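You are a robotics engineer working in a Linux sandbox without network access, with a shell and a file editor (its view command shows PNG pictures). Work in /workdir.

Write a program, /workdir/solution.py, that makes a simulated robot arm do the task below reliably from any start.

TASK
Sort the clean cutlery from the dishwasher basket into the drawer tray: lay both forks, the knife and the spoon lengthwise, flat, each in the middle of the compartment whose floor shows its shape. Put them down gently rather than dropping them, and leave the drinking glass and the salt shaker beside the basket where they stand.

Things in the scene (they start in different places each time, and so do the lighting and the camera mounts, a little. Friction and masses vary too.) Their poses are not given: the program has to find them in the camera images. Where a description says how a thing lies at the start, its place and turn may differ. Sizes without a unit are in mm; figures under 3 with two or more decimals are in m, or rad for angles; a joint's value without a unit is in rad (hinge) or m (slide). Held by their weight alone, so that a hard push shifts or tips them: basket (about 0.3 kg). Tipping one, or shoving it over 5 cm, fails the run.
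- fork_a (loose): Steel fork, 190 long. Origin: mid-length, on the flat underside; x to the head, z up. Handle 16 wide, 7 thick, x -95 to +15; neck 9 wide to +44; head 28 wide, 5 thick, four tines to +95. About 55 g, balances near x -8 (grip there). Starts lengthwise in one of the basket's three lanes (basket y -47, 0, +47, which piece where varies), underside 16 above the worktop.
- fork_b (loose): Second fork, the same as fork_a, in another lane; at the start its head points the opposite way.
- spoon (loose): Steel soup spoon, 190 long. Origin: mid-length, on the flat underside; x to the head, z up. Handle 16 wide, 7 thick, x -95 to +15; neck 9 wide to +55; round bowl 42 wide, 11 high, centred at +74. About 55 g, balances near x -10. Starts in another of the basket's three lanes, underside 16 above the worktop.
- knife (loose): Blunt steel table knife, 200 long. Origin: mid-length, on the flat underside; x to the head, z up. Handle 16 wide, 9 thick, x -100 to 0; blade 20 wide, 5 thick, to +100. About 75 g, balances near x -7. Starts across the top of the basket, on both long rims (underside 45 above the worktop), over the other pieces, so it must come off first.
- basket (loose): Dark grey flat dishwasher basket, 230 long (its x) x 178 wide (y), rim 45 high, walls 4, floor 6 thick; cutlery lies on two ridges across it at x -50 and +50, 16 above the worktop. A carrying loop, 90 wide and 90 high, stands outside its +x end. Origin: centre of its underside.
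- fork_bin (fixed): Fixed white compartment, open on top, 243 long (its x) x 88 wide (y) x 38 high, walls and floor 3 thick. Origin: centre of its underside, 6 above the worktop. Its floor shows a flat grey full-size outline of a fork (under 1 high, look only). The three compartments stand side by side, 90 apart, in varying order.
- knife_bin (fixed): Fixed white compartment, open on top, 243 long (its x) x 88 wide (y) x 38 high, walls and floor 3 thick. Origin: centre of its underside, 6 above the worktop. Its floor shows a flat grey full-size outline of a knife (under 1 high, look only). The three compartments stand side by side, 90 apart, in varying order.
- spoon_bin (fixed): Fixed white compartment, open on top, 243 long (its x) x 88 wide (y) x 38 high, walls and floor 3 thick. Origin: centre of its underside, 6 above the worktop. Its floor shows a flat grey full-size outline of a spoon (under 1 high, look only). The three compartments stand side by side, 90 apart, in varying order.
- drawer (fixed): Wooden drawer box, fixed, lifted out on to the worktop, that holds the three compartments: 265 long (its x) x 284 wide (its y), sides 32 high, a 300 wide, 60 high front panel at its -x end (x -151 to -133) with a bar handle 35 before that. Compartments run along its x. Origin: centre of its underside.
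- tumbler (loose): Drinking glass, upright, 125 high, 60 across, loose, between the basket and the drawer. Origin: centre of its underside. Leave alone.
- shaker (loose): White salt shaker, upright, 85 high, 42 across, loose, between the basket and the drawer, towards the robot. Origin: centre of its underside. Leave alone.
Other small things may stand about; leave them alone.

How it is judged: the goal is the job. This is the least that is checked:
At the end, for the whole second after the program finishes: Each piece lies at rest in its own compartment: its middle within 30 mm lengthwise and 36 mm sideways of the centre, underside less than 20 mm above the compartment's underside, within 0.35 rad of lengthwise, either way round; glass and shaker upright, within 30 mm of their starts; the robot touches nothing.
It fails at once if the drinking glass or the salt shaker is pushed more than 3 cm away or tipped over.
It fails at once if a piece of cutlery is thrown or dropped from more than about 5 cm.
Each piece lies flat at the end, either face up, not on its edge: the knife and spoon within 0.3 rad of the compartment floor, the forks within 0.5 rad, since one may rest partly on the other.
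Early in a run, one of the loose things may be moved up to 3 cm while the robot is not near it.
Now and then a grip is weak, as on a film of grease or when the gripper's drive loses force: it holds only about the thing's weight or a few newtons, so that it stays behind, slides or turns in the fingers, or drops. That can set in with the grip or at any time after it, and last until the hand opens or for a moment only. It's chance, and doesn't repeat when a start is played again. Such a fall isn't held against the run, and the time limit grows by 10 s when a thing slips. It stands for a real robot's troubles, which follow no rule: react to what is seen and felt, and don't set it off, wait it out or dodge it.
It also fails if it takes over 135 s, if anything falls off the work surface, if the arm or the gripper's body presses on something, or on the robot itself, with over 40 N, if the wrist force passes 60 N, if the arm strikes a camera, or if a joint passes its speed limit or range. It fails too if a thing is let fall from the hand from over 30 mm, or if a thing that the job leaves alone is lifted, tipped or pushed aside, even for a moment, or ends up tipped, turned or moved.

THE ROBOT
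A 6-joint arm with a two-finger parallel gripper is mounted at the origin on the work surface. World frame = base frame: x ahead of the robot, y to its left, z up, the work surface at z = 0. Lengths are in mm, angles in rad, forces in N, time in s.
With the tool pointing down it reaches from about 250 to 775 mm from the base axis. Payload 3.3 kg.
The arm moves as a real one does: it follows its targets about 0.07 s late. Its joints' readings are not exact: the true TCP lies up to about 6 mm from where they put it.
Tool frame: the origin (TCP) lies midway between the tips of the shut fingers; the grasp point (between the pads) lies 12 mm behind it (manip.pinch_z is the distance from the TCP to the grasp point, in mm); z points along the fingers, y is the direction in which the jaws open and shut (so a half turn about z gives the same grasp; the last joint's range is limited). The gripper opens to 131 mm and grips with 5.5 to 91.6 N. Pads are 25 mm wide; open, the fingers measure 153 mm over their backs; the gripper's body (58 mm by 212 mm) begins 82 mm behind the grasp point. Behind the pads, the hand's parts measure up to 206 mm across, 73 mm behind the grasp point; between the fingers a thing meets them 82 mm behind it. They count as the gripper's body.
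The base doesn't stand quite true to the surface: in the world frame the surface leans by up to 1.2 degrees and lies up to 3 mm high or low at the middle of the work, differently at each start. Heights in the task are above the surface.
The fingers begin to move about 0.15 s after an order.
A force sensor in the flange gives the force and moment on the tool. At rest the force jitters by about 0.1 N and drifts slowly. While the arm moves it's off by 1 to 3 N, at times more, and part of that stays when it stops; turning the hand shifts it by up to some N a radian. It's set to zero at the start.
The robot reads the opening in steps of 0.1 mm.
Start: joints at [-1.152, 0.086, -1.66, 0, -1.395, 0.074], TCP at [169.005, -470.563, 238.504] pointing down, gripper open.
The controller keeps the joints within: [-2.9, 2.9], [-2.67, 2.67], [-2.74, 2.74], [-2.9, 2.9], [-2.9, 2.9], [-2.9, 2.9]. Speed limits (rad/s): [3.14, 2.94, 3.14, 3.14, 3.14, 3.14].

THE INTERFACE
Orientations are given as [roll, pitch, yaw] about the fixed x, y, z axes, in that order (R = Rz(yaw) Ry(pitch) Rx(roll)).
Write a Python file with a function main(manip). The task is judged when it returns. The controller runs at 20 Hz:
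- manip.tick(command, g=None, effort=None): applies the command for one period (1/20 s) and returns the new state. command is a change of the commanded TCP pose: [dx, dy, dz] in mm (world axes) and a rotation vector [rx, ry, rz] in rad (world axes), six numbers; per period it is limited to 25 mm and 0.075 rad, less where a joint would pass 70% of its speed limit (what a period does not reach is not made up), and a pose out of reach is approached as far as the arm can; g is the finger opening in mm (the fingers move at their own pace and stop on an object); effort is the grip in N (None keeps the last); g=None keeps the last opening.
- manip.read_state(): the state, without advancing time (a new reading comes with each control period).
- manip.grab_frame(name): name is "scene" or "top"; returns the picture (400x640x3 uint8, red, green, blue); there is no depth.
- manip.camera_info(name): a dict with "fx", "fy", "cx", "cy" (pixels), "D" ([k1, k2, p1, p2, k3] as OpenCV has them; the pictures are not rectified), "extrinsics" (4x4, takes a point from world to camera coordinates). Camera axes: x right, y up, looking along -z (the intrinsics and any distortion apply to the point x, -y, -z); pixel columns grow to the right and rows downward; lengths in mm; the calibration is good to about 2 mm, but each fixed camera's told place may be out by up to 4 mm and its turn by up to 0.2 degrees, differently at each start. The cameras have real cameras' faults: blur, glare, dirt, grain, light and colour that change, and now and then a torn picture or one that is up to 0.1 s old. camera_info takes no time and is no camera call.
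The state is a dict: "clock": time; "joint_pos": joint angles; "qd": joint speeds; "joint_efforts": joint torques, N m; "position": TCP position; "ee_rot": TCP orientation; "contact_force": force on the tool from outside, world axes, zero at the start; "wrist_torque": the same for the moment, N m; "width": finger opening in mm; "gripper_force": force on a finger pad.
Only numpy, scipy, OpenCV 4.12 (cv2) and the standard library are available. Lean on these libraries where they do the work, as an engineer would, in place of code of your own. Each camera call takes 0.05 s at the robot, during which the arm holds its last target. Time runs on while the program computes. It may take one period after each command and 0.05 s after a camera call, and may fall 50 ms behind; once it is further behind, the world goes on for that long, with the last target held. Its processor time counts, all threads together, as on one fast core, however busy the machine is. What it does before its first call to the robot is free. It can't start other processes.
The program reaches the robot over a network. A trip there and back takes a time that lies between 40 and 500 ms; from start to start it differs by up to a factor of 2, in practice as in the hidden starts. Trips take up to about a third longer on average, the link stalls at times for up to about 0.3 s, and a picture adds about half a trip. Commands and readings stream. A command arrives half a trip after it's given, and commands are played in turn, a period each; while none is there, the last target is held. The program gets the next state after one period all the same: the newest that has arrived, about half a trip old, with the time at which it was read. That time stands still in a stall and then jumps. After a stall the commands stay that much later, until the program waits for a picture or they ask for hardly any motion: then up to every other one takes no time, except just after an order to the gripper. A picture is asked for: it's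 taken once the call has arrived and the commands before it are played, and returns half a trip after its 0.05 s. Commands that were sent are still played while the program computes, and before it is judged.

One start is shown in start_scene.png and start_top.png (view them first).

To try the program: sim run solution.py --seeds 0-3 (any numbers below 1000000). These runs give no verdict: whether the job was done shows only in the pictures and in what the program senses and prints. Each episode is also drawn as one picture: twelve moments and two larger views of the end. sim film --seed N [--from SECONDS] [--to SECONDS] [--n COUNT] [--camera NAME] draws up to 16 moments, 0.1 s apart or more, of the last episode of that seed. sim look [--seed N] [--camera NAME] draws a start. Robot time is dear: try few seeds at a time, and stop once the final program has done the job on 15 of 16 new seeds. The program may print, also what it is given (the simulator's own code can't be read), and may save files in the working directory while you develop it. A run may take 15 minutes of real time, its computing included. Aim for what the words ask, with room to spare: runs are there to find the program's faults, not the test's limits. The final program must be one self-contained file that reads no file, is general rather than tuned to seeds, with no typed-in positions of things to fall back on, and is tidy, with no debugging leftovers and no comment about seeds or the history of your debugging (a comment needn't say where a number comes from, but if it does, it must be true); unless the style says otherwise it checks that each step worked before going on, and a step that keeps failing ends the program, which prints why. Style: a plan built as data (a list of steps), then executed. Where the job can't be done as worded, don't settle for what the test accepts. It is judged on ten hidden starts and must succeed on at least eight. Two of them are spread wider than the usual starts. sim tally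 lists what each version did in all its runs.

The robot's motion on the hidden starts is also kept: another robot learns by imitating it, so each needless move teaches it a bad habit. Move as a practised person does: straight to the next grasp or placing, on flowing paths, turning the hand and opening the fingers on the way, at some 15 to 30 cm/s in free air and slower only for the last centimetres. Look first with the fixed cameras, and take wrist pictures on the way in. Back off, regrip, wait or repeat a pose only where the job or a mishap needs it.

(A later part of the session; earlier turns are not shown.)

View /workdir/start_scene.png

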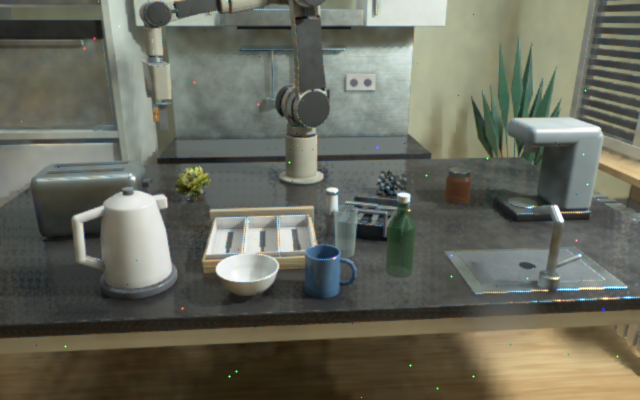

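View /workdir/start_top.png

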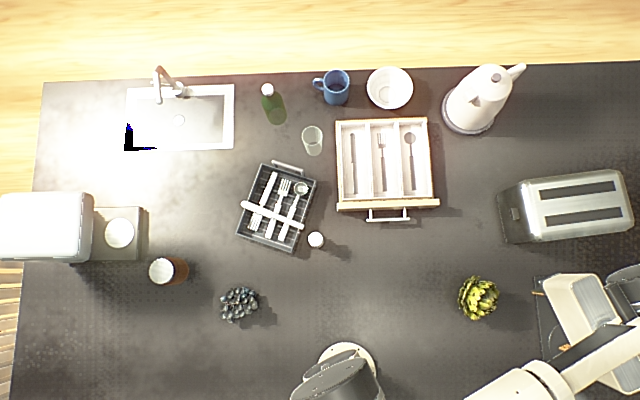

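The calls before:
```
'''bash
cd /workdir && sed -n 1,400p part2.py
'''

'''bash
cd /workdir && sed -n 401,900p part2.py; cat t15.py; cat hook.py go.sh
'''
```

```text


# ---------------------------------------------------------------- the scene

def basket_cloud():
    hx, hy = BASKET_HALF
    heights = span(15, BASKET_RIM, 10)
    return np.vstack([lattice(span(-hx, hx, 4), [-hy, 4 - hy, hy - 4, hy], heights),
                      lattice([-hx, 4 - hx, hx - 4, hx], span(-hy, hy, 4), heights),
                      lattice([-52, -48, 48, 52], span(-hy, hy, 4), [RIDGE_TOP]),
                      lattice([LOOP_X - 4, LOOP_X + 4], span(-45, 45, 4), span(30, LOOP_TOP, 15))])


def drawer_cloud():
    (hx, hy), (ix, iy) = DRAWER_HALF, BIN_INNER
    heights = span(20, BIN_RIM, 12)
    walls = [slot + side * (iy + d) for slot in BIN_SLOTS for side in (-1, 1) for d in (0, 3)]
    return np.vstack([lattice(span(-ix, ix, 4), walls, heights),
                      lattice([-ix - 3, -ix, ix, ix + 3], span(-134, 134, 4), heights),
                      lattice(span(-hx, hx, 4), [-hy, hy], [16, 32]),
                      lattice([hx], span(-hy, hy, 4), [16, 32]),
                      lattice([-151, -142, -133], span(-150, 150, 4), [20, 40, 60]),
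                      lattice([-186], span(-65, 65, 4), [20, 42]),
                      lattice(span(-186, -151, 4), [-50, 50], [20, 42])])


def cylinder_cloud(radius, top):
    angles = np.arange(36) * np.pi / 18
    ring = np.c_[np.cos(angles), np.sin(angles), 0 * angles]
    return np.vstack([ring * radius + [0, 0, z] for z in span(10, top, 8)] + [ring * radius / 2 + [0, 0, top]])


BASKET_CLOUD, DRAWER_CLOUD = basket_cloud(), drawer_cloud()
ROUND_CLOUDS = {"glass": cylinder_cloud(GLASS_RADIUS, GLASS_TOP),
                "shaker": cylinder_cloud(SHAKER_RADIUS, SHAKER_TOP)}


class Scene:
    """Where everything is, from the first pictures on."""

    def __init__(self, view):
        self.drawer, self.slots = find_drawer(view)
        self.basket, self.pieces = find_cutlery(view)
        middle = (self.drawer[:2] + self.basket[:2]) / 2
        across = abs(self.drawer[1] - self.basket[1]) / 2
        self.rounds = {}
        for thing, centre, half in (("shaker", middle - [90, 0], (230, across + 40)),
                                    ("glass", middle + [30, 0], (290, across + 110))):
            self.rounds[thing], score = find_round(view, thing, centre, half, self.free_worktop)
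            if score < 0.35:
                raise StepFailed(f"the {thing} is not in sight")
        self.first_view = view
        self.at_first = {p: replace(p, pose=p.pose.copy()) for p in self.pieces}
        self.without_cutlery = cv2.morphologyEx(view.grey, cv2.MORPH_OPEN, np.ones((19, 19)))

    def free_worktop(self, points):
        return ~within(self.basket, BASKET_HALF, points, 15) & ~within(self.drawer, DRAWER_HALF, points, 15)

    def floor(self, xy):
        if within(self.drawer, DRAWER_HALF, xy):
            return BIN_FLOOR
        return BASKET_FLOOR if within(self.basket, BASKET_HALF, xy) else 0

    def bin_pose(self, kind):
        return np.array([*to_world(self.drawer, [0, self.slots[kind]]), self.drawer[2]])

    def others(self, piece):
        return [p for p in self.pieces if p is not piece and p.state in ("waiting", "placed")]

    def furniture(self):
        return np.vstack([to_world(self.basket, BASKET_CLOUD), to_world(self.drawer, DRAWER_CLOUD)])

    def cutlery(self, but):
        return np.vstack([np.zeros((0, 3))] + [p.cloud() for p in self.others(but)])

    def keep_off(self):
        return np.vstack([to_world([*xy, 0], ROUND_CLOUDS[thing]) for thing, xy in self.rounds.items()])

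    def in_its_bin(self, kind, pose):
        ends = to_world(pose, np.outer([-1, 1], [KINDS[kind].half, 0]))
        return bool(within(self.bin_pose(kind), np.add(BIN_INNER, (3, -3)), ends).all())

    def settle(self, piece, camera, z_seen, lowest=False):
        """Set the height and slope at which a fallen piece rests on whatever is under it."""
        kind = KINDS[piece.kind]
        under = self.furniture() if lowest else np.vstack([self.furniture(), self.cutlery(piece)])
        length, width = (kind.half - 8, 2.5) if lowest else (kind.half - 2, 5)
        seen = piece.pose[:2].copy()
        piece.z = z_seen
        for _ in range(2):
            piece.pose[:2] = camera.along_ray(seen, z_seen, piece.z + 5)
            local = to_local(piece.pose, under)
            props = local[(np.abs(local[:, :2]) < (length, width)).all(1) & (local[:, 2] < 70)][:, [0, 2]]
            ends = [(s, self.floor(to_world(piece.pose, [0.9 * s, 0]))) for s in (-kind.half, kind.half)]
            props = np.vstack([props, ends])
            behind, ahead = props[props[:, 0] < kind.balance, None], props[props[:, 0] >= kind.balance]
            slopes = (ahead[:, 1] - behind[..., 1]) / (ahead[:, 0] - behind[..., 0])
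            heights = behind[..., 1] + slopes * (kind.balance - behind[..., 0])
            slope = float(np.clip(slopes.flat[heights.argmax()], -0.5, 0.5))
            piece.z, piece.slope = heights.max() - slope * kind.balance, np.arctan(slope)

    def follow(self, view, pieces):
        """Find the glass, the shaker and the given pieces again; returns how far a piece has moved."""
        for thing, xy in self.rounds.items():
            place, score = find_round(view, thing, xy, (40, 40), self.free_worktop)
            if score > 0.42:
                self.rounds[thing] = place
        moved = 0
        for piece in pieces:
            above = [s for p in self.others(piece) if p.z > piece.z + 10 and p.state == "waiting"
                     for s in p.solids()]
            blank = view.camera.mask(above)
            bright = view.relief(view.grey, blank)
            pose, score, seen = view.fit_piece(bright, piece.kind, piece.pose, piece.top, blank)
            starts = view.sweep(bright, PIECE_PATTERNS[piece.kind], piece.top, piece.pose, (36, 36),
                                piece.pose[2] + span(-0.35, 0.35, 0.05), 2)
            for start in starts:
                if np.hypot(*(start - pose)[:2]) > 4 and np.hypot(*(start - piece.pose)[:2]) < 38:
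                    other = view.fit_piece(bright, piece.kind, start, piece.top, blank)
                    if other[1] > score + 0.02 and other[2] > 0.22:
                        pose, score, seen = other
            shift = max(np.hypot(*(pose - piece.pose)[:2]), 50 * abs(pose[2] - piece.pose[2]))
            if score > 0.5 and (seen > 0.8 or (seen > 0.22 and shift > 6)):
                piece.pose, moved = pose, max(moved, shift)
            elif score < 0.3 and seen > 0.6:
                piece.state = "lost"
        if pieces and view.sees(to_world(self.basket, BASKET_EDGES[0])).mean() > 0.7:
            waiting = [p for p in self.pieces if p.state == "waiting"]
            stayed, shifted = (fit_basket(view, self.basket, waiting, reach) for reach in (0, 32))
            if shifted[1] > 1.3 * max(stayed[1], 0.1):
                self.basket = shifted[0]
        return moved

    def background(self, view, piece):
        """What a picture would show without a piece, and the pixels for which that is not known."""
        unmoved = [p for p in self.others(piece) if np.hypot(*(p.pose - self.at_first[p].pose)[:2]) < 4]
        gone = view.camera.mask([s for p in self.pieces if p not in unmoved for s in self.at_first[p].solids()])
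        before = np.where(gone > 0, self.without_cutlery, self.first_view.grey) + 20
        ratio = np.clip(128 + 160 * np.log((view.grey + 20) / before), 0, 255).astype(np.uint8)
        ratio = np.where(gone > 0, np.median(ratio, axis=1, keepdims=True).astype(np.uint8), ratio)
        gain = np.exp((cv2.medianBlur(ratio, 23).astype(np.float32) - 128) / 160)
        moved = view.camera.mask([s for p in self.others(piece) if p not in unmoved for s in p.solids()])
        return np.minimum(before * gain - 20, 255), moved | self.first_view.hidden | view.hidden

    def search(self, views, piece, centre, half, yaws, z, guesses, count):
        """Possible poses of a piece, best first, each with how well it explains what is new.

        The arm's shadow can pass for a piece, so a pose scores as in the worst of the views
        that show it, and is marked down if there is only one.
        """
        pattern = PIECE_PATTERNS[piece.kind]
        body = pattern.points[pattern.values > 0.8][::2] + [0, 0, z]
        inner, outer = PIECE_EDGES[piece.kind] + [0, 0, z]
        points = np.vstack([inner, outer, body])
        layers, starts = {}, list(guesses)
        for view in views:
            background, unknown = self.background(view, piece)
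            change = view.grey - background
            layers[view] = np.dstack([view.grey, change, 1 - unknown.astype(np.float32)])
        others = view.camera.mask([s for p in self.others(piece) for s in p.solids()])
        for layer in (view.relief(np.tanh(np.abs(change) / 60), unknown), view.relief(view.grey, others)):
            starts += view.sweep(layer, pattern, z, centre, half, yaws, count)

        def explains(view, pose):
            """High where the outline has new edges and the inside is new and of one shade."""
            sampled = view.sample(layers[view], to_world(pose, points))
            inside, outside, over = np.split(sampled, [len(inner), 2 * len(inner)])
            edges = np.abs(inside - outside)[:, :2].min(1) * inside[:, 2] * outside[:, 2]
            grey, new, known = over.T
            steel = np.median(grey[known > 0.5]) if known.max() > 0.5 else 0
            filling = known * (np.tanh(np.abs(new) / 25) - np.tanh(np.abs(grey - steel) / 50))
            return float(np.tanh(edges / 25).mean() + 0.5 * filling.mean())

        found = []
        for start in starts:
            showing = [view for view in views if view.sees(to_world(start, body)).mean() > 0.85]

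            def score(pose):
                return min(explains(view, pose) for view in showing) - 0.45 * (len(showing) == 1)

            for turn in (0, np.pi) if showing else ():
                slid = [np.array([*to_world(start, [along, side]), start[2] + turn])
                        for along in span(-30, 30, 10) for side in span(-8, 8, 4)]
                found.append(climb(score, max(slid, key=score)))
        return sorted(found, key=lambda f: -f[1])

    def verdict(self, kind, found):
        """The pose to believe and its score; one in the piece's compartment wins a close call."""
        return max(found, key=lambda f: f[1] + 0.12 * self.in_its_bin(kind, f[0]), default=(None, 0))


# ---------------------------------------------------------------- choosing grasps

CARRY_HEIGHT = 175
FORK_SIDE = 16          # the two forks lie side by side, this far from the compartment's middle
ENTRY_SIDE = 10         # the fingers pass the compartment's rim no further from its middle than this
DRAG = 16               # how far a piece is pulled from a wall to make room for a finger
LEANS = span(-0.27, 0.27, 0.09)
DOWN = Rotation.from_euler("x", np.pi)
HALF_TURN = Rotation.from_euler("z", np.pi)

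Pose = namedtuple("Pose", "tcp rot")
Grasp = namedtuple("Grasp", "pose hold opening snug")      # hold: the hand's pose in the piece's frame
Placing = namedtuple("Placing", "pose piece_pose entry snug")


def joints_for(pose):
    """The arm's joint angles for a pose, or None if it is out of comfortable reach."""
    wrist = pose.tcp - WRIST_TO_TCP * pose.rot.apply([0, 0, 1])
    radius = np.hypot(*wrist[:2])
    if radius < 130:
        return None
    out, up = np.sqrt(radius ** 2 - 37 ** 2), wrist[2] - SHOULDER_Z
    reach = np.hypot(out, up)
    if not 240 < reach < UPPER_ARM + FOREARM - 20:
        return None
    base = np.arctan2(wrist[1], wrist[0]) + np.arcsin(37 / radius)
    shoulder = np.arctan2(out, up) - np.arccos((UPPER_ARM ** 2 + reach ** 2 - FOREARM ** 2) / (2 * UPPER_ARM * reach))
    elbow = -np.arccos((reach ** 2 - UPPER_ARM ** 2 - FOREARM ** 2) / (2 * UPPER_ARM * FOREARM))
    rest = Rotation.from_euler("ZY", [base, shoulder - elbow]).inv() * pose.rot * HALF_TURN
    roll, bend, spin = rest.as_euler("ZYZ")
    if abs(roll) > 1.3 or not 0.4 < bend < 2.5 or abs(spin) > 2.65:
        return None
    return np.array([base, shoulder, elbow, roll, -bend, spin])


def heading(rot):
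    x, y, _ = rot.as_matrix()[:, 0]
    return np.arctan2(y, x)


def turning_cost(from_rot, to_rot):
    """Ruled out if the short way round would pass through the last joint's stop."""
    if abs(heading(to_rot)) > 2.4 or abs(heading(to_rot) - heading(from_rot)) > 2.9:
        return np.inf
    return 0.5 * (to_rot * from_rot.inv()).magnitude()


def reachable(pose):
    raised = Pose(np.array([*pose.tcp[:2], CARRY_HEIGHT]), pose.rot)
    return joints_for(pose) is not None and joints_for(raised) is not None


def corner_drop(rot, opening=HANDLE_WIDTH):
    """How far the lowest corner of the fingertips lies below the TCP."""
    return np.abs(rot.as_matrix()[2, :2]) @ [PAD_HALF, opening / 2 + FINGER_THICK]


def hold_for(kind, along, pitch):
    """The hold that centres the pads' contact at a place along the handle."""
    rot = Rotation.from_euler("y", pitch) * DOWN
    depth = (1 if kind == "knife" else 0.5) + 3 * abs(np.sin(pitch))
    height = corner_drop(rot) - depth
    pad = rot.apply(lattice(span(-PAD_HALF, PAD_HALF, 1), [0], span(-25, 0, 1))) + [0, 0, height]
    touching = pad[(pad[:, 2] > 0) & (pad[:, 2] < KINDS[kind].thick)]
    return Pose(np.array([along - touching[:, 0].mean(), 0, height]), rot)


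def leaning(hold, lean, origin, frame):
    """The hand's pose for a hold on a piece, leant sideways about the handle."""
    turn, axis = Rotation.from_euler("x", lean), np.array([0, 0, 3.5])
    return Pose(origin + frame.apply(axis + turn.apply(hold.tcp - axis)), frame * turn * hold.rot)


def box_gap(local, centre, half):
    """The least distance from points to a box and its mirror image across the jaws."""
    if not len(local):
        return np.inf
    d = np.abs(np.c_[local[:, 0], np.abs(local[:, 1]), local[:, 2]] - centre) - half
    return (np.linalg.norm(np.maximum(d, 0), axis=1) + np.minimum(d.max(1), 0)).min()


def gaps(pose, opening, cloud):
    """The fingers' and the rest of the hand's distance from a cloud of points."""
    local = (cloud - pose.tcp) @ pose.rot.as_matrix()
    fingers = box_gap(local, [0, (opening + FINGER_THICK) / 2, -BODY_FROM / 2],
                      [PAD_HALF, FINGER_THICK / 2, BODY_FROM / 2])
    carriage = box_gap(local, [0, 0, -BODY_FROM], [20, opening / 2 + CARRIAGE_THICK, BODY_FROM - CARRIAGE_FROM])
    body = box_gap(local, [0, 0, -(BODY_FROM + BODY_TO) / 2], [*BODY_HALF, (BODY_TO - BODY_FROM) / 2])
    return fingers, min(carriage, body)


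def shortfall(gap, wanted):
    """The cost of less room than is wanted; ruled out when there is none."""
    return np.inf if gap < 0.5 else 20 * max(0, 1 - gap / wanted) ** 2


def near(cloud, xy, radius=260):
    return cloud[np.linalg.norm(cloud[:, :2] - xy[:2], axis=1) < radius]


class Planner:
    """Chooses how to hold a piece so that the hand is clear of everything at both ends."""

    def __init__(self, scene, piece):
        self.scene, self.piece = scene, piece
        self.home = scene.bin_pose(piece.kind)
        self.keep_off = scene.keep_off()
        self.at_piece = near(np.vstack([scene.furniture(), scene.cutlery(piece)]), piece.pose, 190)
        self.at_home = near(scene.furniture(), self.home, 190)
        self.laid = near(scene.cutlery(piece), self.home)

    def sides(self):
        """The sideways places in the compartment that the piece may take, each with a cost."""
        if self.piece.kind != "fork":
            return [(0, 0), (1.5, -7), (1.5, 7)]
        for first in self.scene.others(self.piece):
            if first.kind == "fork" and first.state == "placed":
                taken = to_local(self.home, first.pose[:2])[1]
                return [(0, -np.sign(taken) * np.clip(2 * FORK_SIDE - abs(taken), FORK_SIDE, FORK_SIDE + 2))]
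        return [(0, -FORK_SIDE), (1.5, 3 - FORK_SIDE)]

    def placing(self, hold, from_rot, limit=np.inf):
        """The cheapest way under a limit to lay the piece down with a hold, and its cost."""
        options = []
        for turn in (0, np.pi):
            frame = Rotation.from_euler("z", self.home[2] + turn)
            turning = turning_cost(from_rot, frame * hold.rot)
            if turning < limit and reachable(leaning(hold, 0, np.array([*self.home[:2], BIN_FLOOR]), frame)):
                options += [(turning + cost + abs(along) / 12 + (lean / 0.17) ** 2, along, side, lean, turn, frame)
                            for cost, side in self.sides() for along in (0, -9, 9) for lean in LEANS]
        best, best_cost = None, limit
        for cost, along, side, lean, turn, frame in sorted(options, key=lambda o: o[0]):
            if cost >= best_cost:
                break
            xy = to_world(self.home, [along, side])
            pose = leaning(hold, lean, np.array([*xy, 0]), frame)
            pose.tcp[2] = BIN_FLOOR + corner_drop(pose.rot)
            cost += shortfall(min(gaps(pose, 22, self.keep_off)), 18)
            if cost < best_cost:
                fingers, body = gaps(pose, HANDLE_WIDTH, self.at_home)
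                cost += shortfall(fingers, 5) + shortfall(body, 12)
            if cost < best_cost and reachable(pose):
                entry = to_world([0, 0, self.home[2]], [0, -np.sign(side) * max(abs(side) - ENTRY_SIDE, 0), 0])
                snug = gaps(pose, HANDLE_WIDTH, self.laid)[0] < 3.5
                best, best_cost = Placing(pose, np.array([*xy, self.home[2] + turn]), entry, snug), cost
        return best, best_cost

    def jaws(self, pose):
        """The room left to the fingers, with the opening and sideways step that give the most."""
        widest = 50 if self.piece.fallen or self.piece.kind == "knife" else 38
        deepest = max(pose.tcp[2] - 10, 0)
        local = (near(self.at_piece, pose.tcp, 75) - [*pose.tcp[:2], deepest]) @ pose.rot.as_matrix()
        across = local[(np.abs(local[:, 0]) < PAD_HALF + 4) & (local[:, 2] < 0), 1]
        low = max(across[across < 0], default=-np.inf) + FINGER_THICK
        high = min(across[across >= 0], default=np.inf) - FINGER_THICK
        half = HANDLE_WIDTH / 2
        faces = np.clip([(low - half) / 2, (high + half) / 2], -widest / 2, widest / 2)
        room = min(-faces[0], faces[1]) - half
        faces = np.clip(faces, -half - max(room, 0) - 6, half + max(room, 0) + 6)
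        return room, faces[1] - faces[0], faces.mean() * pose.rot.apply([0, 1, 0])

    def grasp(self, from_rot):
        """The cheapest grasp that also allows a placing, or None."""
        piece, kind = self.piece, KINDS[self.piece.kind]
        frame, origin = piece.frame(), np.array([*piece.pose[:2], piece.z])
        furthest = kind.handle_end - PAD_HALF - 2
        ideal = min(kind.balance, furthest)
        options = sorted((abs(along - ideal) / 8 + (pitch / 0.4) ** 2, along, pitch)
                         for along in ideal + np.array([0, 7, -7, -14, -22, -32] + [14, 22, -42] * piece.fallen) if along <= furthest
                         for pitch in span(-0.72, 0.72, 0.12))
        needed = 10 if piece.fallen and within(self.scene.drawer, DRAWER_HALF, origin, 40) else 4
        best, best_cost = None, 60
        for hold_cost, along, pitch in options:
            if hold_cost >= best_cost:
                break
            hold = hold_for(piece.kind, along, pitch)
            pose, pose_cost = None, best_cost
            for lean in sorted(LEANS, key=abs):
                cost = hold_cost + (lean / 0.17) ** 2
                if cost < pose_cost:
                    leant = leaning(hold, lean, origin, frame)
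                    cost += shortfall(min(gaps(leant, 40, self.keep_off)), 18)
                    cost += shortfall(gaps(leant, 40, self.at_piece)[1], 14) if cost < pose_cost else 0
                    if cost < pose_cost:
                        pose, pose_cost = leant, cost
            if pose is None:
                continue
            room, opening, step = self.jaws(pose)
            pose_cost += shortfall(room, 7)
            for flip in (Rotation.identity(), HALF_TURN):
                turned, held = Pose(pose.tcp, pose.rot * flip), Pose(hold.tcp, hold.rot * flip)
                cost = pose_cost + turning_cost(from_rot, turned.rot)
                if cost >= best_cost or not reachable(turned):
                    continue
                placing, placing_cost = self.placing(held, turned.rot, best_cost - cost)
                if placing is None:
                    continue
                cost += placing_cost
                if cost < best_cost:
                    best, best_cost = Grasp(Pose(turned.tcp + step, turned.rot), held, opening, room < needed), cost
        return best

    def drag(self, from_rot):
        """A pose for the shut fingers on top of the piece, and a step that pulls it into the open."""
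        piece = self.piece
        best, best_cost = None, np.inf
        for side, shift, flip in itertools.product((-1, 1), (0, 4, 8, 12), (0, np.pi)):
            rot = Rotation.from_euler("z", piece.pose[2] + flip) * DOWN
            top = piece.top + KINDS[piece.kind].balance * np.tan(piece.slope)
```

```text
            start, end = (Pose(to_world(piece.pose, [KINDS[piece.kind].balance, side * d, top]), rot)
                          for d in (shift, shift + DRAG))
            cost = shift / 8 + turning_cost(from_rot, rot) + (0 if reachable(start) else np.inf)
            tall = self.at_piece[self.at_piece[:, 2] > top + 3]
            for pose in (start, end):
                cost += shortfall(min(gaps(pose, 0, tall)), 6) + shortfall(min(gaps(pose, 0, self.keep_off)), 18)
            cost -= min(gaps(Pose(end.tcp - [0, 0, 10], rot), 0, self.at_piece)[0], 20) / 4
            if cost < best_cost:
                best, best_cost = (start, end.tcp - start.tcp), cost
        if best is None:
            raise StepFailed("there is no room to grasp it and lay it down")
        return best


# ---------------------------------------------------------------- tying the camera to the arm

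class Alignment:
    """What has been learnt of the worktop's height and of the camera's offset from the arm."""

    def __init__(self):
        self.touches, self.sightings = [], []
        self.blind_holds = {}       # touch number: where and how low the piece then held was grasped

    @staticmethod
    def covariance(a, b):
        """Of the level between two poses: height, lean, a slow ripple and the hand's tilt."""
        def terms(pose):
            tilt = pose.rot.apply([0, 0, 1])[:2]
            return np.r_[2.8, 0.010 * (pose.tcp[:2] - WORK_CENTRE), 2.5 * tilt, 2 * np.hypot(*tilt)]
        return terms(a) @ terms(b) + np.exp(-np.sum((a.tcp - b.tcp)[:2] ** 2) / (2 * 200 ** 2))

    def level(self, pose):
        """The height at which the arm meets the worktop near a pose, and its standard deviation."""
        variance = self.covariance(pose, pose)
        if not self.touches:
            return 0.0, np.sqrt(variance)
        poses, levels, errors = zip(*self.touches)
        gram = np.array([[self.covariance(a, b) for a in poses] for b in poses]) + np.diag(errors) ** 2
        link = np.array([self.covariance(pose, a) for a in poses])
        weights = np.linalg.solve(gram, link)
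        return weights @ levels, np.sqrt(variance - weights @ link)

    def add_touch(self, pose, level, error, grasp=None):
        """Note the level felt at a pose. grasp: the pose and assumed level at which a held piece was taken.

        A piece taken too high hangs below the fingertips and touches early; that is allowed for
        as soon as the level at the grasp is known.
        """
        self.touches.append((pose, level, error))
        if grasp:
            self.blind_holds[len(self.touches) - 1] = grasp
        for number, (taken_at, assumed) in list(self.blind_holds.items()):
            true, doubt = self.level(taken_at)
            if doubt < 1.6:
                pose, level, error = self.touches[number]
                self.touches[number] = pose, level - np.clip(assumed - true - 1, 0, 7), error
                del self.blind_holds[number]

    def sight_hand(self, view):
        tcp = view.state["position"]
        pose = Pose(tcp, Rotation.from_euler("xyz", view.state["ee_rot"]))
        shift = find_hand(view, tcp - [0, 0, self.level(pose)[0]])
        if shift is not None:
            self.sightings.append((tcp[:2], shift))

    def for_arm(self, pose):
        """A pose in the scene as the arm must be told it."""
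        offset = np.zeros(2)
        if self.sightings:
            places, shifts = map(np.array, zip(*self.sightings))
            weights = 1 / (1 + np.sum((places - pose.tcp[:2]) ** 2, axis=1) / 200 ** 2)
            weights /= 1 + np.sum((shifts - np.median(shifts, axis=0)) ** 2, axis=1) / 2 ** 2
            offset = weights @ shifts / weights.sum()
        return Pose(pose.tcp + [*-offset, self.level(pose)[0]], pose.rot)


# ---------------------------------------------------------------- moving

PERIOD = 0.05
SPEED, ACCELERATION, TURN_RATE = 280, 600, 1.2
GRIP, TOUCH_FORCE, PRESS_FORCE, BUMP_FORCE = 18, 4, 16, 14
DEAD_BAND = 0.7         # joint friction holds the arm this far behind a slow command
BACK_OFF = 2.0          # raising the command this far above a touch just unloads the fingertips


def smoothstep(u):
    u = np.clip(u, 0, 1)
    return u * u * (3 - 2 * u)


def bezier(*points):
    """A straight line through two points, or a rounded corner on three."""
    t = np.linspace(0, 1, 60)[:, None]
    if len(points) == 2:
        return points[0] + t * (points[1] - points[0])
    return (1 - t) ** 2 * points[0] + 2 * t * (1 - t) * points[1] + t ** 2 * points[2]


def arch(start, end, upright_start, upright_end):
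    """A path up, across and down, which is vertical below the two given heights."""
    high = [np.array([*p[:2], max(p[2], CARRY_HEIGHT)]) for p in (start, end)]
    low = [np.array([*p[:2], max(p[2], z)]) for p, z in ((start, upright_start), (end, upright_end))]
    across = high[1] - high[0]
    cut = across * min(0.5, 110 / max(np.linalg.norm(across), 1))
    return np.vstack([bezier(start, low[0]), bezier(low[0], high[0], high[0] + cut),
                      bezier(high[0] + cut, high[1] - cut), bezier(high[1] - cut, high[1], low[1]),
                      bezier(low[1], end)])


def schedule(path, angle, gentle_end):
    """Places along a path and shares of the hand's turn, one for each period."""
    run = np.r_[0, np.cumsum(np.linalg.norm(np.diff(path, axis=0), axis=1) + 1e-6)]
    s = np.linspace(0, run[-1], max(20, int(run[-1] / 2)))
    ds = s[1]
    path = np.stack([np.interp(s, run, axis) for axis in path.T], 1)
    aloft = np.cumsum(path[:, 2] > min(GLASS_TOP + 15, path[:, 2].max() - 10))
    share = smoothstep((aloft - aloft[0]) / max(aloft[-1] - aloft[0], 1))
    bend = np.linalg.norm(np.gradient(np.gradient(path, ds, axis=0), ds, axis=0), axis=1)
    speed = np.minimum.reduce([np.full(len(s), float(SPEED)),
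                               np.sqrt(1.5 * ACCELERATION / (bend + 1e-6)),
                               TURN_RATE / (angle * np.gradient(share, ds) + 1e-9),
                               40 + 7 * s,
                               (12 + 4 * (s[-1] - s)) if gentle_end else np.full(len(s), np.inf)])
    speed[[0, -1]] = 0
    for order in (range(1, len(s)), range(len(s) - 2, -1, -1)):
        for i in order:
            speed[i] = min(speed[i], np.sqrt(speed[i - order.step] ** 2 + 2 * ACCELERATION * ds))
    clock = np.r_[0, np.cumsum(2 * ds / (speed[1:] + speed[:-1]))]
    ticks = np.linspace(0, clock[-1], int(np.ceil(clock[-1] / PERIOD)) + 1)[1:]
    return np.stack([np.interp(ticks, clock, axis) for axis in path.T], 1), np.interp(ticks, clock, share)


class Arm:
    def __init__(self, manip):
        self.manip = manip
        self.state = manip.read_state()
        self.pose = self.reading()              # the commanded pose
        self.trail = deque(maxlen=40)           # and its last places
        self.forces = deque([self.state["contact_force"]], maxlen=12)
        self.holding = False
        self.slipped_at = None
        self.shut_at = 0.0                      # the opening before the last release

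    def reading(self):
        return Pose(np.array(self.state["position"], float), Rotation.from_euler("xyz", self.state["ee_rot"]))

    def tick(self, pose=None, opening=None):
        pose = pose or self.pose
        step = np.r_[pose.tcp - self.pose.tcp, (pose.rot * self.pose.rot.inv()).as_rotvec()]
        self.state = self.manip.tick(step, opening, GRIP)
        self.pose = pose
        self.trail.append(pose.tcp)
        self.forces.append(self.state["contact_force"])

    def wait(self, done, seconds):
        for _ in range(int(seconds / PERIOD)):
            if done():
                return True
            self.tick()
        return done()

    def grip(self):
        """Wait for the shutting fingers to stop, and tell what they feel: firm, weak or empty."""
        self.wait(lambda: self.state["gripper_force"] > 2 or self.state["width"] < 4, 2)
        self.wait(lambda: self.state["gripper_force"] > GRIP / 2 or self.state["width"] < 4, 0.2)
        if self.state["width"] < 4:
            return "empty"
        return "firm" if self.state["gripper_force"] > GRIP / 2 else "weak"

    def open(self, opening, lift=0):
        """Ease the fingers open, so that they do not flick what they hold."""
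        start, self.shut_at, self.holding = self.pose, self.state["width"], False
        for share in (0.02, 0.05, 0.15, 0.5, 1):
            self.tick(Pose(start.tcp + [0, 0, share * lift], start.rot),
                      self.shut_at + share ** 2 * (opening - self.shut_at) + 0.1)

    def await_open(self):
        if not self.wait(lambda: self.state["width"] > self.shut_at + 2, 2):
            raise StepFailed("the fingers did not open")

    def picture(self):
        """A picture from above and the reading that goes with it, once the arm is at rest."""
        for _ in range(3):
            self.tick()
        picture = self.manip.grab_frame("top")
        self.state = self.manip.read_state()
        return picture, dict(self.state, position=self.pose.tcp, ee_rot=self.pose.rot.as_euler("xyz"))

    def slipped(self):
        if self.holding and self.state["width"] < 4 and self.slipped_at is None:
            self.slipped_at = self.state["position"]
        return self.holding and self.slipped_at is not None

    def follow(self, path, rot, opening=None, gentle_end=True):
        """Move along a path; the hand turns and the fingers move to their opening up in the air."""
        turn = Slerp([0, 1], Rotation.concatenate([self.pose.rot, rot]))
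        places, shares = schedule(path, (rot * self.pose.rot.inv()).magnitude(), gentle_end)
        for i, (place, share) in enumerate(zip(places, shares)):
            self.tick(Pose(place, turn(share)), opening if share > 0 else None)
            position, force = self.state["position"], self.state["contact_force"]
            if np.linalg.norm(position - path[0]) < 15:
                self.forces = deque([force], maxlen=12)
            if place[2] > min(path[0, 2] + 60, GLASS_TOP) and self.slipped():
                for at in i + np.cumsum(np.linspace(1, 0, 8)[1:-1]):
                    now = [np.interp(at, range(len(shares)), c) for c in (*places.T, shares)]
                    self.tick(Pose(np.array(now[:3]), turn(now[3])))
                raise StepFailed("it slipped from the fingers")
            if np.linalg.norm(force - np.median(self.forces, axis=0)) > BUMP_FORCE:
                self.shift_to(max(position[2], place[2]) + 5)
                raise StepFailed("the hand bumped into something")
            if np.linalg.norm(np.array(self.trail) - position, axis=1).min() > 25:
                self.wait(lambda: False, 1.2)
                self.pose = self.reading()
                raise StepFailed("the arm did not follow its path")

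    def shift_to(self, z):
        """A short move straight up or down."""
        start, n = self.pose, 2 + int(1.6 * np.sqrt(abs(z - self.pose.tcp[2])))
        for u in smoothstep(np.arange(1, n + 1) / n):
            self.tick(Pose(start.tcp + [0, 0, u * (z - start.tcp[2])], start.rot))

    def touch_down(self, lowest):
        """Sink until something is felt, and return the height there; None if nothing is.

        Readings come late, so the command never leads the last reading by more than the arm
        gives way under PRESS_FORCE.
        """
        stiffness = 13 * (460 / np.hypot(*self.pose.tcp[:2])) ** 1.6
        lead = PRESS_FORCE / stiffness + DEAD_BAND
        rest, top = np.median(self.forces, axis=0)[2], self.pose.tcp[2]
        while True:
            height = self.state["position"][2]
            if self.state["contact_force"][2] - rest > TOUCH_FORCE and height < top + 3:
                self.tick(Pose(np.array([*self.pose.tcp[:2], height + BACK_OFF]), self.pose.rot))
                return height + 0.2
            if self.slipped():
                raise StepFailed("it slipped from the fingers")
            if height < lowest:
                return None
            z = max(min(height, top) - lead, self.pose.tcp[2] - lead / 9)
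            self.tick(Pose(np.array([*self.pose.tcp[:2], z]), self.pose.rot))


# ---------------------------------------------------------------- the job

Step = namedtuple("Step", "action piece")
ATTEMPTS = 5


class Job:
    def __init__(self, manip):
        self.arm = Arm(manip)
        self.camera = Camera(manip.camera_info("top"))
        self.alignment = Alignment()
        self.scene = None
        self.hold = self.taken = None
        self.unchecked = []         # pieces laid down but not yet seen there
        self.amiss = []             # pieces seen to lie wrongly after that
        self.missed = set()         # pieces that lay lower than was thought

    def look(self):
        picture, state = self.arm.picture()
        self.alignment.sight_hand(View(self.camera, picture, state))
        seen_at = 2 * self.arm.pose.tcp - self.alignment.for_arm(self.arm.pose).tcp
        return View(self.camera, picture, dict(state, position=seen_at))

    def look_again(self, pieces):
        """Bring the scene up to date; a piece that seems to have moved gets a second picture."""
        view = self.look()
        if self.scene.follow(view, pieces) > 4 or any(p.state == "lost" for p in pieces):
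            for piece in pieces:
                piece.state = "waiting"
            view = self.look()
            self.scene.follow(view, pieces)
        return view

    def travel(self, goal, opening=None, entry=None, gentle_end=True):
        """Go over everything to a pose of the arm, keeping upright longer beside the glass."""
        start = self.arm.pose.tcp
        upright = [120 if np.linalg.norm(p[:2] - self.scene.rounds["glass"]) < 190 else 70
                   for p in (start, goal.tcp)]
        entry = np.zeros(3) if entry is None else entry
        path = arch(start, goal.tcp + entry, *upright)
        last = np.arange(len(path)) > len(path) / 2
        path -= np.outer(last * smoothstep(1 - (path[:, 2] - goal.tcp[2]) / 24), entry)
        self.arm.follow(path, goal.rot, opening, gentle_end)

    def stand_aside(self, points, tried=()):
        """Move to a near pose, away from those tried, that lets the camera see the most of some points."""
        here = self.arm.pose
        rot = Rotation.from_euler("z", np.clip(heading(here.rot), -1.2, 1.2)) * DOWN
        places = lattice(span(290, 620, 55), span(-330, max(self.scene.basket[1], 300), 55), [CARRY_HEIGHT])
        places = sorted([np.array([*here.tcp[:2], CARRY_HEIGHT]), *places],
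                        key=lambda p: np.linalg.norm(p - here.tcp))
        pixels = self.camera.project(points).astype(int).clip(0, (639, 399))
        best, best_cost = None, np.inf
        for place in places:
            cost = np.linalg.norm(place - here.tcp) / 3000
            if cost >= best_cost:
                break
            joints = joints_for(Pose(place, rot))
            if joints is not None and all(np.linalg.norm(place - p) > 100 for p in tried):
< truncated lines 303-311 >
...t.level(start)[1]
        goal = self.alignment.for_arm(start)
        self.travel(Pose(goal.tcp + [0, 0, 2.2 * doubt + 8], goal.rot), 0)
        felt = self.arm.touch_down(goal.tcp[2] - 3 * doubt - 8)
        if felt is not None:
            pressed = np.array([*goal.tcp[:2], felt])
            self.arm.shift_to(pressed[2])
            for share in smoothstep(span(0, 1, 0.06)):
                self.arm.tick(Pose(pressed + share * step, goal.rot))

    def review(self, view):
        """Check by sight the pieces laid down since the last check."""
        for piece in list(self.unchecked):
            if view.sees(piece.cloud()).mean() > 0.9:
                self.unchecked.remove(piece)
                found = self.scene.search([view], piece, piece.pose, (60, 50), piece.pose[2] + span(-0.6, 0.6, 0.075),
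                                          piece.top, [piece.pose], 1)
                pose, score = self.scene.verdict(piece.kind, found)
                if score > 0.35 and not self.scene.in_its_bin(piece.kind, pose):
                    piece.fallen = True
                    self.amiss.append(piece)

    # Each step raises StepFailed unless it has done what it should.

    def survey(self):
        pictures = [self.arm.manip.grab_frame("top")]
        for attempt in range(ATTEMPTS):
            pictures = pictures[-1:] + [self.arm.manip.grab_frame("top")]
            try:
                self.scene = Scene(View(self.camera, np.mean(pictures, axis=0), self.arm.state))
                return
            except StepFailed:
                if attempt == ATTEMPTS - 1:
                    raise

    def approach(self, piece):
        """Come over the first piece and look again, in case things have been moved meanwhile."""
        grasp = Planner(self.scene, piece).grasp(self.arm.pose.rot)
        if grasp is None:
            raise StepFailed("there is no room to grasp it and lay it down")
        self.travel(Pose(np.array([*grasp.pose.tcp[:2], 150]), grasp.pose.rot), grasp.opening, gentle_end=False)
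        self.look_again([piece])

    def pick(self, piece):
        arm, scene = self.arm, self.scene
        if piece.state == "lost":
            raise StepFailed("it is no longer where it was")
        planner = Planner(scene, piece)
        grasp = planner.grasp(arm.pose.rot)
        if grasp is None:
            self.pull_clear(*planner.drag(arm.pose.rot))
            raise StepFailed("it lay too close to something and had to be pulled clear")
        doubt = self.alignment.level(grasp.pose)[1]
        on_floor = scene.floor(grasp.pose.tcp[:2]) + corner_drop(grasp.pose.rot, grasp.opening)
        rise = max(grasp.pose.tcp[2] - on_floor, BACK_OFF - 0.2)
        goal = self.alignment.for_arm(Pose(np.array([*grasp.pose.tcp[:2], on_floor + rise]), grasp.pose.rot))
        bottom = goal.tcp[2] - rise
        feel_floor = rise < 12 and (doubt > 1.2 or rise < 3 * doubt + 1)
        above = rise
        if feel_floor:
            above = 2.2 * doubt + 0.5
        snug = grasp.snug or (feel_floor and not self.alignment.sightings)
        if snug:
            above = rise + 10 + 2 * doubt
        stop = Pose(np.array([*goal.tcp[:2], bottom + above]), goal.rot)
        if np.linalg.norm((stop.tcp - arm.pose.tcp)[:2]) < 45 and arm.pose.tcp[2] > GLASS_TOP:
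            arm.follow(bezier(arm.pose.tcp, np.array([*stop.tcp[:2], arm.pose.tcp[2]]), stop.tcp),
                       stop.rot, grasp.opening)
        else:
            self.travel(stop, grasp.opening)
        if feel_floor or snug:
            felt = arm.touch_down(bottom - 3 * doubt - 4 if feel_floor else goal.tcp[2] + 1)
            if felt is not None and feel_floor and felt < bottom + 2.5 * doubt + 1.5:
                self.alignment.add_touch(grasp.pose, felt - on_floor, 0.4)
                arm.shift_to(felt + rise)
            elif felt is not None and felt > goal.tcp[2] + 4:
                raise StepFailed("a finger came down on something")
            elif felt is None and feel_floor:
                raise StepFailed("the floor was not felt")

        arm.tick(opening=0)
        view = self.look()
        scene.follow(view, [])
        self.review(view)
        if arm.grip() == "weak":
            arm.open(grasp.opening)
            arm.await_open()
            arm.tick(opening=0)
            arm.wait(lambda: arm.state["gripper_force"] > 2, 2)
        if arm.grip() == "empty":
            self.missed.add(piece)
        if not 4 < arm.state["width"] < 24:
            arm.open(grasp.opening)
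            arm.await_open()
            raise StepFailed("the fingers did not shut on its handle")
        arm.holding, arm.slipped_at = True, None
        self.taken = grasp.pose, self.alignment.level(grasp.pose)[0]
        self.hold, piece.state = grasp.hold, "held"

    def place(self, piece):
        arm, scene = self.arm, self.scene
        placing, _ = Planner(scene, piece).placing(self.hold, arm.pose.rot)
        if placing is None:
            raise StepFailed("there is no room to lay it down")
        doubt = self.alignment.level(placing.pose)[1]
        goal = self.alignment.for_arm(placing.pose)
        unsure = any(p.fallen and p.kind == piece.kind for p in scene.pieces)
        above = 2.2 * doubt + 8 * (placing.snug or unsure)
        self.travel(Pose(goal.tcp + [0, 0, above], goal.rot), entry=placing.entry)
        felt = arm.touch_down(goal.tcp[2] - 3 * doubt - 6)
        if felt is None:
            raise StepFailed("the compartment's floor was not felt")
        if felt < goal.tcp[2] + 2.5 * doubt + 2:
            self.alignment.add_touch(placing.pose, felt - placing.pose.tcp[2], 0.8, self.taken)
        opening = arm.state["width"] + 6
        ease = corner_drop(goal.rot, opening) - corner_drop(goal.rot)
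        arm.open(opening, lift=ease)
        piece.pose, piece.z, piece.slope, piece.state = placing.piece_pose, BIN_FLOOR, 0.0, "placed"
        self.unchecked.append(piece)
        waiting = [p for p in scene.pieces if p.state == "waiting"]
        if waiting:
            self.look_again(waiting)
        arm.await_open()

    def find(self, piece):
        """Find a piece that has stayed behind or fallen; it may have fallen into its compartment."""
        scene, z = self.scene, 20
        around = lattice(span(-130, 130, 20), span(-130, 130, 20), [z])
        around = around[np.hypot(*around.T[:2]) <= 130] + [*piece.pose[:2], 0]
        everywhere = lattice(span(330, 750, 20), span(scene.drawer[1] - 180, scene.basket[1] + 160, 20), [z])
        views, found = [], []
        for attempt in range(4):
            wanted = around
            if attempt >= 2:
                times_seen = sum(view.sees(everywhere) for view in views)
                wanted = everywhere[times_seen <= max(times_seen.min(), 1)]
            self.stand_aside(wanted, [view.state["position"] for view in views])
            views.append(self.look())
            scene.follow(views[-1], [p for p in scene.pieces if p.state == "waiting"])
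            centre, half = (everywhere.mean(0), np.ptp(everywhere, axis=0)[:2] / 2) if attempt else (piece.pose, (200, 200))
            found = scene.search(views, piece, centre, half, span(0, 2 * np.pi - 0.08, 0.08), z,
                                 [pose for pose, _ in found[:3]], 4)
            pose, score = scene.verdict(piece.kind, found)
            if score > 0.45:
                break
        else:
            raise StepFailed("it is nowhere in sight")
        if not within(scene.drawer, DRAWER_HALF, pose[:2], 40):
            bright = views[-1].relief(views[-1].grey)
            sharper, score, seen = max((views[-1].fit_piece(bright, piece.kind, pose + [0, 0, turn], z)
                                        for turn in (0, np.pi)), key=lambda f: f[1])
            if score > 0.55 and seen > 0.85:
                pose = sharper
        piece.pose, piece.fallen = np.array([*pose[:2], wrap(pose[2])]), True
        if scene.in_its_bin(piece.kind, pose):
            piece.z, piece.slope, piece.state = BIN_FLOOR, 0.0, "placed"
        else:
            scene.settle(piece, self.camera, z, piece in self.missed)
            piece.state = "waiting"

    def inspect(self, _):
        """Draw back and check by sight what has not been checked yet."""
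        if self.unchecked:
            self.stand_aside(np.vstack([to_world(p.pose, lattice(span(-120, 120, 20), [-30, 0, 30], [BIN_FLOOR]))
                                        for p in self.unchecked]))
            self.review(self.look())

    def recover(self, piece):
        """After a failed step: note where the piece was last known to be, and free the hand."""
        arm = self.arm
        if arm.holding and not arm.slipped():
            return [Step(self.place, piece)]
        if arm.holding:
            piece.pose = np.array([*arm.slipped_at[:2], piece.pose[2]])
        arm.holding, piece.state = False, "lost"
        return [Step(self.find, piece), Step(self.pick, piece), Step(self.place, piece)]

    def plan(self):
        pieces = self.scene.pieces
        return ([Step(self.approach, pieces[0])]
                + [Step(action, piece) for piece in pieces for action in (self.pick, self.place)]
                + [Step(self.inspect, None)])

    def run(self):
        self.survey()
        steps = self.plan()
        failures = dict.fromkeys([None, *self.scene.pieces], 0)
        while steps:
            action, piece = steps.pop(0)
            if piece and piece.state == "placed":
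import time,sys
from util import *
from solution import *
import solution as S
np.set_printoptions(precision=2,suppress=True,linewidth=200)
st=load(0)['state']; ims=[]
infos=[load(s)['top_info'] for s in range(26)]; nom=dict(infos[0],extrinsics=np.mean([i['extrinsics'] for i in infos],0))
items=[(s,infos[s],np.mean(load(s)['top'][:2],0)) for s in range(26)]+[(s,nom,cv2.imread('looks/%d.png'%s)[...,::-1].astype(float)) for s in range(100,160)]
for s,info,im in items:
    cam=Camera(info); v=View(cam,im,st)
    try: sc=Scene(v)
    except StepFailed as e: print(s,'FAIL',e); continue
    b,dr=sc.basket,sc.drawer; mid=(b[:2]+dr[:2])/2; ac=abs(b[1]-dr[1])/2; g=sc.rounds['glass']; sh=sc.rounds['shaker']
    _,g1=find_round(v,'glass',g,(6,6),sc.free_worktop); g2,s2=find_round(v,'glass',mid+[30,0],(290,ac+110),lambda P:sc.free_worktop(P)&(np.linalg.norm(P[...,:2]-g,axis=-1)>30))
    _,h1=find_round(v,'shaker',sh,(6,6),sc.free_worktop); h2,t2=find_round(v,'shaker',mid-[90,0],(230,ac+40),lambda P:sc.free_worktop(P)&(np.linalg.norm(P[...,:2]-sh,axis=-1)>30))
    gr,pl=v.plan((im[...,1]-np.maximum(im[...,0],im[...,2])).astype('f4'),(800,200),(200,250),60,3); m=cv2.blur(gr,(9,9)); bt=pl[np.unravel_index(m.argmax(),m.shape)][:2]
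    loc=[np.r_[to_local(b,p.pose[:2]).round(),round(wrap(p.pose[2]-b[2]),1)] for p in sc.pieces]
    odd=abs(loc[0][2]-1.57)>.25 or abs(loc[1][2])>.15 or abs(abs(loc[2][2]-loc[3][2])-3.1)>.25 or max(abs(l[0]) for l in loc[1:])>14 or abs(b[2])>1
    print(s,'ODD'*int(odd),b,dr,'glass %.2f/%.2f'%(g1,s2),g2.round() if s2>.35 else '','shaker %.2f/%.2f'%(h1,t2),'bottle %.0f'%np.hypot(*(bt-b[:2])), 'gy %.0f'%(g[1]-b[1]),'shy %.0f'%(sh[1]-b[1]))
    if s>=100:
        o=im.astype('u1').copy()
        def poly(P,c): cv2.polylines(o,[(cam.project(np.array(P,float))*8).astype('i4')],True,c,1,cv2.LINE_AA,3)
        col=dict(knife=(255,0,0),fork=(0,200,0),spoon=(0,100,255)); a=np.linspace(0,6.28,24)
        for p in sc.pieces: poly(to_world(p.pose,[[-95,0,p.top],[20,0,p.top]]),col[p.kind])
        for kk,y in sc.slots.items(): poly(to_world(dr,[[-95,y,9],[-20,y,9]]),col[kk])
        poly(np.c_[g[0]+36*np.cos(a),g[1]+36*np.sin(a),a*0+125],(255,0,255)); poly(np.c_[sh[0]+26*np.cos(a),sh[1]+26*np.sin(a),a*0+85],(255,0,0))
        ims.append(cv2.resize(o[100:290,150:460],None,fx=1.25,fy=1.25))
ims+=[ims[0]*0]*(60-len(ims))
for k in range(2): cv2.imwrite('v%d.png'%k,np.vstack([np.hstack(ims[30*k+5*i:30*k+5*i+5]) for i in range(6)])[...,::-1])


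import pickle as _pk, time as _t
_main = main
def main(manip):
    L = dict(log=[], pics=[], info=manip.camera_info('top'), ev=[])
    class M:
        pinch_z = manip.pinch_z
        read_state = staticmethod(manip.read_state); camera_info = staticmethod(manip.camera_info)
        def tick(self, c, g=None, e=None):
            s = manip.tick(c, g, e); L['log'].append(dict(s, cmd=np.array(c), g=g)); return s
        def grab_frame(self, n):
            f = manip.grab_frame(n); j = L.get('job')
            L['pics'].append(dict(im=f, state=manip.read_state(), i=len(L['log']), tcp=j.arm.pose.tcp, rot=j.arm.pose.rot.as_euler('xyz'),
                pieces=[(p.kind, p.pose.copy(), p.z, p.slope, p.state) for p in j.scene.pieces] if j.scene else None))
            return f
    np.set_printoptions(precision=1, suppress=True, linewidth=200)
    def spy(cls, name, show):
        f = getattr(cls, name)
        def g(self, *a, **k):
            t0 = manip.read_state()['clock']; r = f(self, *a, **k); s = show(self, a, r, t0)
            if s: print('%5.1f %s' % (manip.read_state()['clock'], s))
            return r
        g.__name__ = name; setattr(cls, name, g)
    i0 = Job.__init__
    def init(self, m): i0(self, m); L['job'] = self
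    Job.__init__ = init
    spy(Planner, 'grasp', lambda s, a, r, t0: 'no grasp' if r is None else 'grasp %s tcp %s along %.0f tilt %.2f open %d snug %d' % (s.piece.kind, r.pose.tcp, r.hold.tcp[0], np.arcsin(r.hold.rot.apply([0,0,1])[0]), r.opening, r.snug))
    spy(Arm, 'touch_down', lambda s, a, r, t0: '  touch %s in %.1fs w %.1f' % (r and round(r, 1), s.state['clock'] - t0, s.state['width']))
    spy(Job, 'find', lambda s, a, r, t0: 'found %s %s yaw %.2f z %.0f slope %.2f %s' % (a[0].kind, a[0].pose[:2], a[0].pose[2], a[0].z, a[0].slope, a[0].state))
    spy(Scene, 'follow', lambda s, a, r, t0: 'moved %.1f' % r if r > 2 else None)
    try: _main(M())
    finally:
        j = L.pop('job'); A = j.alignment
        L['touch'] = [(p.tcp, p.rot.as_rotvec(), l, e) for p, l, e in A.touches]; L['sight'] = A.sightings
        L['scene'] = j.scene and dict(drawer=j.scene.drawer, slots=j.scene.slots, basket=j.scene.basket, rounds=j.scene.rounds)
        print('levels', ' '.join('%.0f:%.1f' % (p.tcp[1], l) for p, l, e in A.touches))
        print('hand', ' '.join('%.0f:%s' % (p[1], s) for p, s in A.sightings))
        k = '%.3f' % abs(L['info']['extrinsics'][2, 3]); print('KEY', k)
        _pk.dump(L, open('data/k%s.pkl' % k, 'wb'))
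#!/bin/bash
cd /workdir; cat part1.py part2.py > solution.py; cat solution.py ${2:-} hook.py > dbg.py
sim run dbg.py --seeds $1 --film > out.txt; python3 - <<'P'
import re,os
s=None
for l in open('out.txt'):
    m=re.match(r'seed (\d+):',l)
    if m: s=int(m[1])
    m=re.match(r'\s*KEY (\S+)',l)
    if m: os.rename('data/k%s.pkl'%m[1],'data/r%03d.pkl'%s)
    elif 'printed:' not in l: print(l.rstrip().replace("(forces smoothed over 0.04 s; joint_speed as a share of its limit)",""))
P
```

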